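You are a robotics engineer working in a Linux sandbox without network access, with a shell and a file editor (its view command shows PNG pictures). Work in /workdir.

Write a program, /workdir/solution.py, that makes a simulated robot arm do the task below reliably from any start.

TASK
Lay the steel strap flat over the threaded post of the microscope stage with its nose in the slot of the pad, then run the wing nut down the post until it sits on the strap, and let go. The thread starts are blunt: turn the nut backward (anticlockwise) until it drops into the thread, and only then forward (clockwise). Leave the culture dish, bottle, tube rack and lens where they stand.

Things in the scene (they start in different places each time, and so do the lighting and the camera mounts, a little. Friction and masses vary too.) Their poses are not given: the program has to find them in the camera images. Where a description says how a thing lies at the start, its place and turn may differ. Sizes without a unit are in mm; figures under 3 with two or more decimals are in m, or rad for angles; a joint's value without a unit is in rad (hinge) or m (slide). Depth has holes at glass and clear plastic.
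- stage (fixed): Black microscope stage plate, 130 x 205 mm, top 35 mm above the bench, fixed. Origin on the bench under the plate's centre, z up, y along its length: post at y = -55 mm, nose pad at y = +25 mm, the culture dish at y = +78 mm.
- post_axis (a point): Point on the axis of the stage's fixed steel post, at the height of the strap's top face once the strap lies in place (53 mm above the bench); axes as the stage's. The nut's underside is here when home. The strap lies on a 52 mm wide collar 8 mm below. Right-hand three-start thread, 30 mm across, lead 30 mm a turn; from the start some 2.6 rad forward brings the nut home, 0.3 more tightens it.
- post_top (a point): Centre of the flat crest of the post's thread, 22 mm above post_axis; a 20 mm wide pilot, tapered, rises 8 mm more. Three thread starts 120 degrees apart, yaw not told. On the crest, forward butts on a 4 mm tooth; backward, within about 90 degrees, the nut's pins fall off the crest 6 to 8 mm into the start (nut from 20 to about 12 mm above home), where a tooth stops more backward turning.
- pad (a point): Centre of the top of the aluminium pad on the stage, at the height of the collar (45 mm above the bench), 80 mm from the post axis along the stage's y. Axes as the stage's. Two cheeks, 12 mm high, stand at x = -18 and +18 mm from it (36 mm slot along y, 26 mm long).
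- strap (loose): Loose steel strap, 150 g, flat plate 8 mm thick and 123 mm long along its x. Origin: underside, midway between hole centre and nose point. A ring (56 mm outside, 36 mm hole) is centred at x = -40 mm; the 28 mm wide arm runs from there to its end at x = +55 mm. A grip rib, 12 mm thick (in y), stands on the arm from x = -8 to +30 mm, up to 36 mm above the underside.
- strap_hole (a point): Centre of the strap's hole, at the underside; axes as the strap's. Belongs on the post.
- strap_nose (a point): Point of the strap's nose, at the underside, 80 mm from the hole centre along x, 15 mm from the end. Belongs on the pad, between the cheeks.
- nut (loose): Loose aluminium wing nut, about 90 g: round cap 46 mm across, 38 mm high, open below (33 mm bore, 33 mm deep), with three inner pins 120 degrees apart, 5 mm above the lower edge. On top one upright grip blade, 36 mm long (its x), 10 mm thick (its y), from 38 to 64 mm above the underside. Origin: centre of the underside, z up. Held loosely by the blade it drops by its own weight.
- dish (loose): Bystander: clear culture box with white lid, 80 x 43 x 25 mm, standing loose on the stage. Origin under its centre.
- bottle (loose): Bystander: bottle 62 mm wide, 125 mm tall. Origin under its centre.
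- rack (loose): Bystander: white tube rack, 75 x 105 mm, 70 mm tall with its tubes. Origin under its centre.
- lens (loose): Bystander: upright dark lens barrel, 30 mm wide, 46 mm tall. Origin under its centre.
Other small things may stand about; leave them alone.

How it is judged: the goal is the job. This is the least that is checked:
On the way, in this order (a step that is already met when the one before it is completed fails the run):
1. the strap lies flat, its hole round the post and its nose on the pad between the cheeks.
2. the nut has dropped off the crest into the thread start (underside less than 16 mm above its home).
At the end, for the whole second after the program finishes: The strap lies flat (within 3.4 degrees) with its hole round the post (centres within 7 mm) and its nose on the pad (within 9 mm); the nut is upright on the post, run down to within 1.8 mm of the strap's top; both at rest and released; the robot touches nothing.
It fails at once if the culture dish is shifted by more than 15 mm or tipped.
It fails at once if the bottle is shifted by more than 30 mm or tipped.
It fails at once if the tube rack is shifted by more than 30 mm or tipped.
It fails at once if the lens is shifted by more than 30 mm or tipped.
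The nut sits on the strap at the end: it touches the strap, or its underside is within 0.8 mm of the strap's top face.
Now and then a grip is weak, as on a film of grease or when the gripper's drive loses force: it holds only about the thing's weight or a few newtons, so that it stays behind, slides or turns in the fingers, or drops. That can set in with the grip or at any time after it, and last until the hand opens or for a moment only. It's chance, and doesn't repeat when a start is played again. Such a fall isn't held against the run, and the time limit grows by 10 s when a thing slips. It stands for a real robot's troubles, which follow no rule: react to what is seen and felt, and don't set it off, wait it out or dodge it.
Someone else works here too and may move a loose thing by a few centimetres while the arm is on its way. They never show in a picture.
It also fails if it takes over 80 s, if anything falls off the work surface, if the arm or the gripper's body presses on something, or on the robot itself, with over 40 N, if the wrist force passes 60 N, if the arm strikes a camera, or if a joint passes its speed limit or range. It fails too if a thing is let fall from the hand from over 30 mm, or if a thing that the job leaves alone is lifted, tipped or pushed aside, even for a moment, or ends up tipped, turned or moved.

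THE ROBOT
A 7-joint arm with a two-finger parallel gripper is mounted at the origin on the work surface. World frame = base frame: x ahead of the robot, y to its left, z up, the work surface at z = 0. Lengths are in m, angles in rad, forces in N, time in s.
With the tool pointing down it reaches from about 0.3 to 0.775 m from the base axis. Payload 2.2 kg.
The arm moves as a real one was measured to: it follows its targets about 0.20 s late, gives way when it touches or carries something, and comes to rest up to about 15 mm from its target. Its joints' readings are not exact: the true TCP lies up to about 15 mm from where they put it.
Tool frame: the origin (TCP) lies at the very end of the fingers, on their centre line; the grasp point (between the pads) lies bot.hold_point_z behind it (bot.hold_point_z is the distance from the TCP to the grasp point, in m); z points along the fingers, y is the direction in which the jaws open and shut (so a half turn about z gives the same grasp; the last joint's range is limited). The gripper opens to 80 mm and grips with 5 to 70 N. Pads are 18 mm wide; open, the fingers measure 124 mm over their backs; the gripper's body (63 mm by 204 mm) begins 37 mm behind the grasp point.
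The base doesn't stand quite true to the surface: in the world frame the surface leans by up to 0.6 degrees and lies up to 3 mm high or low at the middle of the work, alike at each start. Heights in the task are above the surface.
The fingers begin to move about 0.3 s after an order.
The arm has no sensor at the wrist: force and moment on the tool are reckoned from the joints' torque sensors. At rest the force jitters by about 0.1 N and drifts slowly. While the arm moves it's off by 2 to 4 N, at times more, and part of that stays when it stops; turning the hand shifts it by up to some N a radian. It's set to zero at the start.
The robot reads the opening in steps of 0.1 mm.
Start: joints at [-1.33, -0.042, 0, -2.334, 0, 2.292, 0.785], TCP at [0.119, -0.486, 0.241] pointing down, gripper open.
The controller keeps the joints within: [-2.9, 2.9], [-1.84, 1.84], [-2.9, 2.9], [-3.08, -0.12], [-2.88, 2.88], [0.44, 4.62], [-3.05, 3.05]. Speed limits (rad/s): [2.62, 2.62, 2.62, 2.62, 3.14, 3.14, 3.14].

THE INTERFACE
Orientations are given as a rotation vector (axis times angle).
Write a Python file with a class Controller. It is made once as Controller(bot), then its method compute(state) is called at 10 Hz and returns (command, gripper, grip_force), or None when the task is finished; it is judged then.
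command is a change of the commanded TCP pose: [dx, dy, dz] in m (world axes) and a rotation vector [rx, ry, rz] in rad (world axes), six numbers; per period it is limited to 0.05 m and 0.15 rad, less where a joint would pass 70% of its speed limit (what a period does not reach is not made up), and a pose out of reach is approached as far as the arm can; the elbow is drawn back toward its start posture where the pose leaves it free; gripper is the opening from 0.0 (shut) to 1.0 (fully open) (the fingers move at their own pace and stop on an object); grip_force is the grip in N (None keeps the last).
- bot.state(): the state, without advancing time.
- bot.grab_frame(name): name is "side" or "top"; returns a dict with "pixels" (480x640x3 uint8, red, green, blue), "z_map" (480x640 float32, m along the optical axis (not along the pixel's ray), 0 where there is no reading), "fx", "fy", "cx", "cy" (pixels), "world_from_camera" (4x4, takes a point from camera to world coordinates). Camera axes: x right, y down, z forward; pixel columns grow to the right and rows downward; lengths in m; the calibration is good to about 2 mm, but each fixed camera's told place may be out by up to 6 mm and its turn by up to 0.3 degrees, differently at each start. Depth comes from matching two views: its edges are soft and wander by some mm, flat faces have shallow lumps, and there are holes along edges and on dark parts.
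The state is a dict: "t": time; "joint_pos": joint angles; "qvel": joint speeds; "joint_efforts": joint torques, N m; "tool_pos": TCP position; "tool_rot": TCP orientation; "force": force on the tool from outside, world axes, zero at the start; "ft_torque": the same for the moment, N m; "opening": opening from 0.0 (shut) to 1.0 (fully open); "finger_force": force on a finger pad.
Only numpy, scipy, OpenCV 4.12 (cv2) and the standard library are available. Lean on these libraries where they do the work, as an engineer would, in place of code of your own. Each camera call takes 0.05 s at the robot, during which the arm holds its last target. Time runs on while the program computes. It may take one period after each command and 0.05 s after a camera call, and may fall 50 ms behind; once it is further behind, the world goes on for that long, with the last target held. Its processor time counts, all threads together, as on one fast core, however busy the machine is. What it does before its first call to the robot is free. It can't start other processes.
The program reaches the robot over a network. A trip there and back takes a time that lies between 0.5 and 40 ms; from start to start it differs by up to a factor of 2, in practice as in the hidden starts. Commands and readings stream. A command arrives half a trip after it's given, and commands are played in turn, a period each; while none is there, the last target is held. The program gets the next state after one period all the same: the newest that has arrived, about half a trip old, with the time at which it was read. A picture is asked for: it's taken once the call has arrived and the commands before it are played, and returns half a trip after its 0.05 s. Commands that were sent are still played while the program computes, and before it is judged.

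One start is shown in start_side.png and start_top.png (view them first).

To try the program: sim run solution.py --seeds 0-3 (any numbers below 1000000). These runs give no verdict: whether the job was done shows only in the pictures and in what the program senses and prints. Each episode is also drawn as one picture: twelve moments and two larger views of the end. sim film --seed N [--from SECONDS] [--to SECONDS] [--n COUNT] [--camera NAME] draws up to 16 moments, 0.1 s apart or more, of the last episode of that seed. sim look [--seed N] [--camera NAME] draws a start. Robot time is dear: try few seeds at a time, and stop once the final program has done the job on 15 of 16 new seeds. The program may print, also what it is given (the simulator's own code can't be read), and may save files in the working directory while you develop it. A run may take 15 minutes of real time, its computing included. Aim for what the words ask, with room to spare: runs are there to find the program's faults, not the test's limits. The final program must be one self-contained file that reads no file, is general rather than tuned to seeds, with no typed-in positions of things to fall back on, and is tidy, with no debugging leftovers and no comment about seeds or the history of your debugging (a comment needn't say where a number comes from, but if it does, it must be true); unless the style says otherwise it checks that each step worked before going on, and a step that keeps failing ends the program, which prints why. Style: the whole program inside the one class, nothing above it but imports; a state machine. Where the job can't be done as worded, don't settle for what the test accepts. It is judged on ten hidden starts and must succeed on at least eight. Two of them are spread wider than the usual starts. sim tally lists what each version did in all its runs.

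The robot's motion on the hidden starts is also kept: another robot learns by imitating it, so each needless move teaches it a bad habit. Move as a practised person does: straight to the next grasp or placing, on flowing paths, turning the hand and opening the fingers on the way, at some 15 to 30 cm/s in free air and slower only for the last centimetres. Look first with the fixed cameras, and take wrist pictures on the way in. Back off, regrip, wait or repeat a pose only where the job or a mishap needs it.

View /workdir/start_side.png

View /workdir/start_top.png

```bash
cd /workdir; ls -la; sim --help; sim run --help; sim film --help; sim look --help; python3 -c "import numpy,scipy,cv2,sys;print(sys.version,numpy.__version__,scipy.__version__)"; nproc; pip list 2>/dev/null
```

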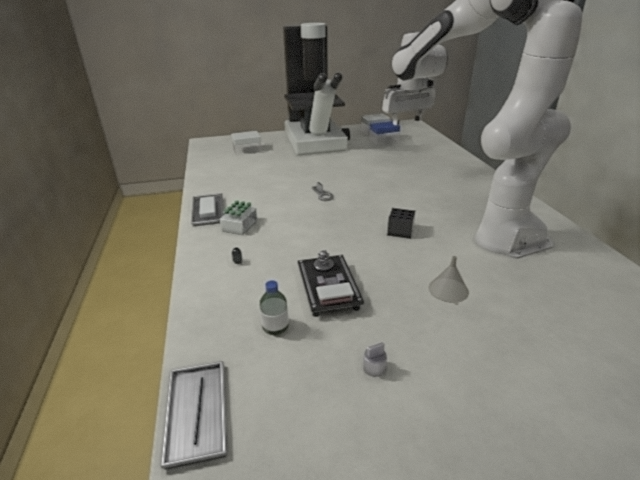

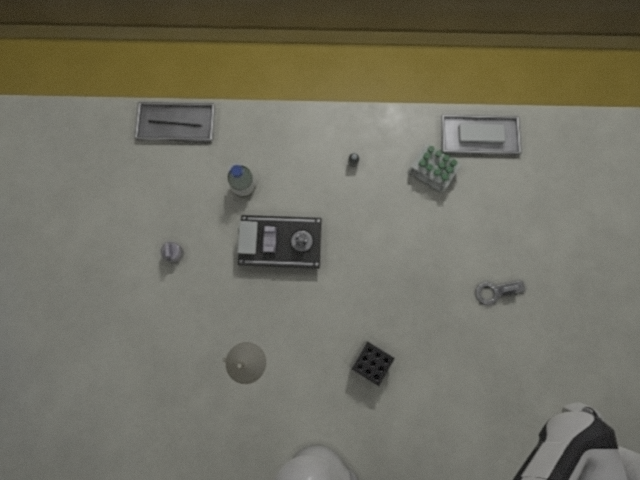

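```text
total 724
drwxr-xr-x  3 agent agent   4096 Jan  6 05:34 .
drwxr-xr-x 23 root  root    4096 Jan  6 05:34 ..
drwxr-xr-x  2 agent agent   4096 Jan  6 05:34 pics
-rw-r--r--  1 agent agent 370619 Jan  1  1970 start_side.png
-rw-r--r--  1 agent agent 354818 Jan  1  1970 start_top.png
usage: sim [-h] {run,look,film,tally} ...

positional arguments:
  {run,look,film,tally}

options:
  -h, --help            show this help message and exit
usage: sim run [-h] [--seeds SEEDS] [--film] program

positional arguments:
  program

options:
  -h, --help     show this help message and exit
  --seeds SEEDS
  --film
usage: sim film [-h] [--seed SEED] [--from START] [--to STOP] [--n N]
                [--camera CAMERA]

options:
  -h, --help       show this help message and exit
  --seed SEED
  --from START
  --to STOP
  --n N
  --camera CAMERA
usage: sim look [-h] [--seed SEED] [--camera CAMERA]

options:
  -h, --help       show this help message and exit
  --seed SEED
  --camera CAMERA
3.13.15 (main, Aug  5 2026, 12:25:43) [GCC 15.3.0] 2.3.5 1.16.1
4
```

```bash
cd /workdir; mkdir -p data; cat > grab.py <<'E'
import numpy as np, pickle, time, os
class Controller:
    def __init__(s,bot):
        s.bot=bot
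        fr={n:[bot.grab_frame(n) for _ in range(3)] for n in ('top','side')}
        st=bot.state()
        k=len(os.listdir('data'))
        pickle.dump((fr,st),open(f'data/s{k}.pkl','wb'))
        print(k,bot.hold_point_z,st,[a for a in dir(bot) if a[0]!='_'])
        for n in fr: print(n,{k:v for k,v in fr[n][0].items() if k not in('pixels','z_map')})
    def compute(s,st): return None
E
time sim run grab.py --seeds 0-7; ls data pics
```

```text
seed 0: ran (1.8 s)
  peaks (forces smoothed over 0.04 s; joint_speed as a share of its limit): {'wrist_N': 0.05, 'joint_speed': 0.0}
  printed:
    1 0.0088 {'t': 0.4833, 'joint_pos': array([-1.33007935e+00, -4.12928003e-02,  8.77848350e-05, -2.33374302e+00,
            7.52087528e-06,  2.29234427e+00,  7.85404588e-01]), 'qvel': array([ 4.33689581e-04,  5.92947120e-05,  2.39959307e-04,  6.19728344e-04,
           -1.06884719e-04, -4.18504036e-04, -2.48846931e-05]), 'joint_efforts': array([  0.20177277, -26.8650296 ,   0.1812678 ,  20.60432986,
             0.47866666,   2.23622111,  -0.02853802]), 'tool_pos': array([ 0.11927536, -0.48570672,  0.24118008]), 'tool_rot': array([-2.47211523e+00,  1.93851230e+00,  1.28994353e-04]), 'force': array([-0.0358667 , -0.21019662, -0.15250732]), 'ft_torque': array([-0.01652603,  0.00317461, -0.0021706 ]), 'finger_force': 0.0, 'opening': 1.000248447204969} ['Unreachable', 'grab_frame', 'hold_point_z', 'state']
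    top {'fx': 472.20995632845484, 'fy': 472.20995632845484, 'cx': 316.0711752938771, 'cy': 235.57512106459285, 'world_from_camera': array([[-0.02521848, -0.97827806,  0.20575727,  0.34781182],
           [-0.99967901,  0.02517838, -0.00281366, -0.01460842],
           [-0.00242809, -0.20576219, -0.97859901,  1.19117878],
           [ 0.        ,  0.        ,  0.        ,  1.        ]])}
    side {'fx': 423.3817476239023, 'fy': 423.3817476239023, 'cx': 315.8292725102962, 'cy': 237.5574387668495, 'world_from_camera': array([[-0.98773738,  0.06165285, -0.14343566,  0.74892153],
           [ 0.1542562 ,  0.52709062, -0.83569163,  0.93970117],
           [ 0.02408082, -0.8475697 , -0.53013745,  0.67769898],
           [ 0.        ,  0.        ,  0.        ,  1.        ]])}
seed 1: ran (1.75 s)
  peaks (forces smoothed over 0.04 s; joint_speed as a share of its limit): {'wrist_N': 0.05, 'joint_speed': 0.0}
  printed:
    0 0.0088 {'t': 0.4417, 'joint_pos': array([-1.33011934e+00, -4.12687719e-02,  1.19019313e-04, -2.33377114e+00,
            1.25636726e-05,  2.29236842e+00,  7.85408895e-01]), 'qvel': array([ 0.00096239, -0.00073614, -0.00047806, -0.00104129, -0.0002877 ,
            0.00062414, -0.00021307]), 'joint_efforts': array([  0.16404208, -26.87072295,   0.15465853,  20.66895673,
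             0.46896598,   2.26922479,  -0.03678517]), 'tool_pos': array([ 0.11926948, -0.48569944,  0.24115808]), 'tool_rot': array([-2.47208417e+00,  1.93852071e+00,  1.61183014e-04]), 'force': array([-0.05292955, -0.0669277 , -0.06537569]), 'ft_torque': array([0.00730686, 0.00714576, 0.01794171]), 'finger_force': 0.0, 'opening': 1.000248447204969} ['Unreachable', 'grab_frame', 'hold_point_z', 'state']
    top {'fx': 472.20995632845484, 'fy': 472.20995632845484, 'cx': 316.0711752938771, 'cy': 235.57512106459285, 'world_from_camera': array([[-3.97667853e-02, -9.76134010e-01,  2.13497064e-01,
             3.30439501e-01],
           [-9.99161317e-01,  4.09337013e-02,  1.04612431e-03,
            -4.04272424e-03],
           [-9.76038257e-03, -2.13276407e-01, -9.76943145e-01,
             1.21235202e+00],
           [ 0.00000000e+00,  0.00000000e+00,  0.00000000e+00,
             1.00000000e+00]])}
    side {'fx': 423.3817476239023, 'fy': 423.3817476239023, 'cx': 315.8292725102962, 'cy': 237.5574387668495, 'world_from_camera': array([[-0.98339862,  0.10778375, -0.14597884,  0.74857954],
           [ 0.18101428,  0.52644376, -0.83071704,  0.9540254 ],
           [-0.01268815, -0.84335024, -0.53721446,  0.69212443],
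           [ 0.        ,  0.        ,  0.        ,  1.        ]])}
seed 2: ran (1.77 s)
  peaks (forces smoothed over 0.04 s; joint_speed as a share of its limit): {'wrist_N': 0.05, 'joint_speed': 0.0}
  printed:
    3 0.0088 {'t': 0.4583, 'joint_pos': array([-1.33006212e+00, -4.13136346e-02,  1.53387027e-04, -2.33374487e+00,
           -3.73370192e-05,  2.29233960e+00,  7.85374136e-01]), 'qvel': array([-4.50652229e-06,  1.09275697e-03, -1.98126393e-04,  2.42717539e-03,
            5.96469473e-04,  4.19028691e-04,  1.75608725e-04]), 'joint_efforts': array([ 1.62722030e-01, -2.68911267e+01,  1.28644900e-01,  2.06359126e+01,
            4.74209727e-01,  2.26346245e+00, -2.68179907e-02]), 'tool_pos': array([ 0.11931071, -0.48569817,  0.24118929]), 'tool_rot': array([-2.47228318e+00,  1.93835882e+00,  1.46581894e-04]), 'force': array([ 0.02683431, -0.04406805, -0.05295403]), 'ft_torque': array([ 0.01468735,  0.00251296, -0.00679559]), 'finger_force': 0.0, 'opening': 1.000248447204969} ['Unreachable', 'grab_frame', 'hold_point_z', 'state']
    top {'fx': 472.20995632845484, 'fy': 472.20995632845484, 'cx': 316.0711752938771, 'cy': 235.57512106459285, 'world_from_camera': array([[-0.10266305, -0.97251116,  0.2090032 ,  0.3419023 ],
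           [-0.99471237,  0.09978851, -0.02428079,  0.01291087],
           [ 0.00275723, -0.2103908 , -0.97761348,  1.21759445],
           [ 0.        ,  0.        ,  0.        ,  1.        ]])}
    side {'fx': 423.3817476239023, 'fy': 423.3817476239023, 'cx': 315.8292725102962, 'cy': 237.5574387668495, 'world_from_camera': array([[-0.98994296,  0.06907103, -0.12345905,  0.74499082],
           [ 0.14113419,  0.54203745, -0.8284181 ,  0.95794958],
           [ 0.00969973, -0.83751095, -0.54633444,  0.71390551],
           [ 0.        ,  0.        ,  0.        ,  1.        ]])}
seed 3: ran (1.84 s)
  peaks (forces smoothed over 0.04 s; joint_speed as a share of its limit): {'wrist_N': 0.05, 'joint_speed': 0.0}
  printed:
    2 0.0088 {'t': 0.525, 'joint_pos': array([-1.33012032e+00, -4.13025671e-02,  6.89882216e-05, -2.33373833e+00,
           -8.51799487e-06,  2.29234834e+00,  7.85427395e-01]), 'qvel': array([-0.00048545, -0.00064793, -0.00101601, -0.00058846, -0.0006378 ,
           -0.00065807,  0.00013916]), 'joint_efforts': array([ 2.02391798e-01, -2.68395500e+01,  1.78846825e-01,  2.06168324e+01,
            4.59014983e-01,  2.25173564e+00, -2.55271190e-02]), 'tool_pos': array([ 0.11924564, -0.48571784,  0.24118734]), 'tool_rot': array([-2.47206145e+00,  1.93861376e+00,  1.17012472e-04]), 'force': array([-0.13055571, -0.08785069,  0.04100405]), 'ft_torque': array([-0.00337362, -0.00312034, -0.0008515 ]), 'finger_force': 0.0, 'opening': 1.000248447204969} ['Unreachable', 'grab_frame', 'hold_point_z', 'state']
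    top {'fx': 472.20995632845484, 'fy': 472.20995632845484, 'cx': 316.0711752938771, 'cy': 235.57512106459285, 'world_from_camera': array([[ 0.02299093, -0.98354225,  0.17920956,  0.35493751],
           [-0.99971471, -0.02145712,  0.01049265, -0.00388766],
           [-0.00647464, -0.17939967, -0.98375497,  1.21841682],
           [ 0.        ,  0.        ,  0.        ,  1.        ]])}
    side {'fx': 423.3817476239023, 'fy': 423.3817476239023, 'cx': 315.8292725102962, 'cy': 237.5574387668495, 'world_from_camera': array([[-0.98815242,  0.06662012, -0.13826266,  0.7284728 ],
           [ 0.15292477,  0.50365968, -0.85025933,  0.96355527],
           [ 0.01299295, -0.8613296 , -0.5078804 ,  0.67853176],
           [ 0.        ,  0.        ,  0.        ,  1.        ]])}
seed 4: ran (1.76 s)
  peaks (forces smoothed over 0.04 s; joint_speed as a share of its limit): {'wrist_N': 0.05, 'joint_speed': 0.0}
  printed:
    4 0.0088 {'t': 0.45, 'joint_pos': array([-1.33007879e+00, -4.13134827e-02,  7.97140298e-05, -2.33372365e+00,
           -5.19327902e-05,  2.29236416e+00,  7.85404401e-01]), 'qvel': array([-0.00020182, -0.00116921, -0.00039131, -0.00020097, -0.00093746,
            0.00148539,  0.00058128]), 'joint_efforts': array([  0.14098391, -26.84528246,   0.12128526,  20.62003611,
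             0.45626247,   2.25492263,  -0.03812629]), 'tool_pos': array([ 0.11926899, -0.48572293,  0.24120052]), 'tool_rot': array([ 2.47219506e+00, -1.93851110e+00, -9.78502209e-05]), 'force': array([0.08205525, 0.03038452, 0.12838462]), 'ft_torque': array([ 0.00360549, -0.00375985,  0.01541894]), 'finger_force': 0.0, 'opening': 1.000248447204969} ['Unreachable', 'grab_frame', 'hold_point_z', 'state']
    top {'fx': 472.20995632845484, 'fy': 472.20995632845484, 'cx': 316.0711752938771, 'cy': 235.57512106459285, 'world_from_camera': array([[ 0.08607867, -0.97300603,  0.2141255 ,  0.33151699],
           [-0.99628389, -0.08470929,  0.01558031, -0.01714673],
           [ 0.00297869, -0.21467092, -0.97668189,  1.21572988],
           [ 0.        ,  0.        ,  0.        ,  1.        ]])}
    side {'fx': 423.3817476239023, 'fy': 423.3817476239023, 'cx': 315.8292725102962, 'cy': 237.5574387668495, 'world_from_camera': array([[-0.97959762,  0.09821856, -0.17533286,  0.76430448],
           [ 0.20057002,  0.53274337, -0.82216553,  0.92687758],
           [ 0.01265551, -0.84055792, -0.54157384,  0.70655915],
           [ 0.        ,  0.        ,  0.        ,  1.        ]])}
seed 5: ran (1.78 s)
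  peaks (forces smoothed over 0.04 s; joint_speed as a share of its limit): {'wrist_N': 0.05, 'joint_speed': 0.0}
  printed:
    5 0.0088 {'t': 0.4667, 'joint_pos': array([-1.33012484e+00, -4.12906888e-02,  5.46747174e-05, -2.33377614e+00,
            3.63672954e-05,  2.29230860e+00,  7.85422047e-01]), 'qvel': array([-2.86846671e-04,  6.25221189e-04, -2.42143478e-04,  7.79880277e-04,
           -6.93561358e-05,  6.08905623e-04,  3.21707992e-05]), 'joint_efforts': array([  0.15874294, -26.84476947,   0.13642315,  20.59788748,
             0.45460101,   2.25130103,  -0.04256481]), 'tool_pos': array([ 0.11923514, -0.48569433,  0.24116162]), 'tool_rot': array([-2.47195499e+00,  1.93861636e+00,  1.94307680e-04]), 'force': array([-0.08474482, -0.08561037,  0.04282274]), 'ft_torque': array([-0.01268044, -0.00168898,  0.0079059 ]), 'finger_force': 0.0, 'opening': 1.000248447204969} ['Unreachable', 'grab_frame', 'hold_point_z', 'state']
    top {'fx': 472.20995632845484, 'fy': 472.20995632845484, 'cx': 316.0711752938771, 'cy': 235.57512106459285, 'world_from_camera': array([[-0.10585728, -0.9736645 ,  0.20191998,  0.34033601],
           [-0.99437787,  0.10418767, -0.01890998,  0.00780328],
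           [-0.0026256 , -0.20278652, -0.97921945,  1.20335475],
           [ 0.        ,  0.        ,  0.        ,  1.        ]])}
    side {'fx': 423.3817476239023, 'fy': 423.3817476239023, 'cx': 315.8292725102962, 'cy': 237.5574387668495, 'world_from_camera': array([[-0.9853332 ,  0.10310617, -0.13596913,  0.73163948],
           [ 0.16984692,  0.51579254, -0.83970833,  0.95071262],
           [-0.01644725, -0.85048643, -0.52573978,  0.6976758 ],
           [ 0.        ,  0.        ,  0.        ,  1.        ]])}
seed 6: ran (1.82 s)
  peaks (forces smoothed over 0.04 s; joint_speed as a share of its limit): {'wrist_N': 0.05, 'joint_speed': 0.0}
  printed:
    7 0.0088 {'t': 0.5, 'joint_pos': array([-1.33012089e+00, -4.13247651e-02,  9.23402053e-05, -2.33376075e+00,
           -2.38873980e-05,  2.29236974e+00,  7.85419099e-01]), 'qvel': array([-3.41605367e-05,  7.90540163e-04, -8.48291878e-05,  1.09134324e-03,
           -3.95026949e-04, -1.04229729e-03, -3.11427214e-04]), 'joint_efforts': array([  0.16092009, -26.8736469 ,   0.13879403,  20.65378287,
             0.45837563,   2.28055251,  -0.04082018]), 'tool_pos': array([ 0.11925442, -0.48571313,  0.24119067]), 'tool_rot': array([-2.47211942e+00,  1.93857697e+00,  1.02963172e-04]), 'force': array([ 0.03208967, -0.0273335 ,  0.03395424]), 'ft_torque': array([-0.00660852,  0.01001773, -0.01066642]), 'finger_force': 0.0, 'opening': 1.000248447204969} ['Unreachable', 'grab_frame', 'hold_point_z', 'state']
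    top {'fx': 472.20995632845484, 'fy': 472.20995632845484, 'cx': 316.0711752938771, 'cy': 235.57512106459285, 'world_from_camera': array([[ 1.25849526e-02, -9.81697261e-01,  1.90031859e-01,
             3.67517307e-01],
           [-9.99915271e-01, -1.29879058e-02, -8.75143870e-04,
            -1.81952734e-02],
           [ 3.32724223e-03, -1.90004744e-01, -9.81777534e-01,
             1.20558314e+00],
           [ 0.00000000e+00,  0.00000000e+00,  0.00000000e+00,
             1.00000000e+00]])}
    side {'fx': 423.3817476239023, 'fy': 423.3817476239023, 'cx': 315.8292725102962, 'cy': 237.5574387668495, 'world_from_camera': array([[-0.98486874,  0.06686412, -0.15988357,  0.7491575 ],
           [ 0.1713069 ,  0.51519628, -0.83977779,  0.94025895],
           [ 0.02622042, -0.85446005, -0.518855  ,  0.69095943],
           [ 0.        ,  0.        ,  0.        ,  1.        ]])}
seed 7: ran (1.84 s)
  peaks (forces smoothed over 0.04 s; joint_speed as a share of its limit): {'wrist_N': 0.05, 'joint_speed': 0.0}
  printed:
    6 0.0088 {'t': 0.525, 'joint_pos': array([-1.33013230e+00, -4.13381405e-02,  1.07642323e-04, -2.33374397e+00,
            3.08124737e-05,  2.29232081e+00,  7.85378774e-01]), 'qvel': array([ 3.15180707e-05,  5.65562627e-04, -1.78606065e-05, -9.01269288e-04,
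            8.65415709e-04, -1.61235422e-04,  1.28182503e-03]), 'joint_efforts': array([  0.16090734, -26.8379971 ,   0.14166798,  20.64701191,
             0.46834244,   2.26878473,  -0.02988502]), 'tool_pos': array([ 0.11926129, -0.48570876,  0.24120028]), 'tool_rot': array([-2.47209309e+00,  1.93854020e+00,  8.69825038e-05]), 'force': array([-0.01627488,  0.04295225,  0.0403492 ]), 'ft_torque': array([0.02591463, 0.0178464 , 0.00264057]), 'finger_force': 0.0, 'opening': 1.000248447204969} ['Unreachable', 'grab_frame', 'hold_point_z', 'state']
    top {'fx': 472.20995632845484, 'fy': 472.20995632845484, 'cx': 316.0711752938771, 'cy': 235.57512106459285, 'world_from_camera': array([[ 0.10694709, -0.97003819,  0.21814727,  0.32713464],
           [-0.99424537, -0.10570761,  0.01737922, -0.01346462],
           [ 0.00620132, -0.21875057, -0.9757611 ,  1.19638582],
           [ 0.        ,  0.        ,  0.        ,  1.        ]])}
    side {'fx': 423.3817476239023, 'fy': 423.3817476239023, 'cx': 315.8292725102962, 'cy': 237.5574387668495, 'world_from_camera': array([[-0.98302033,  0.11635666, -0.14188784,  0.73061042],
           [ 0.18260368,  0.54411461, -0.81889876,  0.93543513],
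           [-0.01808108, -0.83090337, -0.55612288,  0.69824963],
           [ 0.        ,  0.        ,  0.        ,  1.        ]])}
8 run
data:
s0.pkl
s1.pkl
s2.pkl
s3.pkl
s4.pkl
s5.pkl
s6.pkl
s7.pkl

pics:

real	0m12.477s
user	0m0.034s
sys	0m0.003s
```

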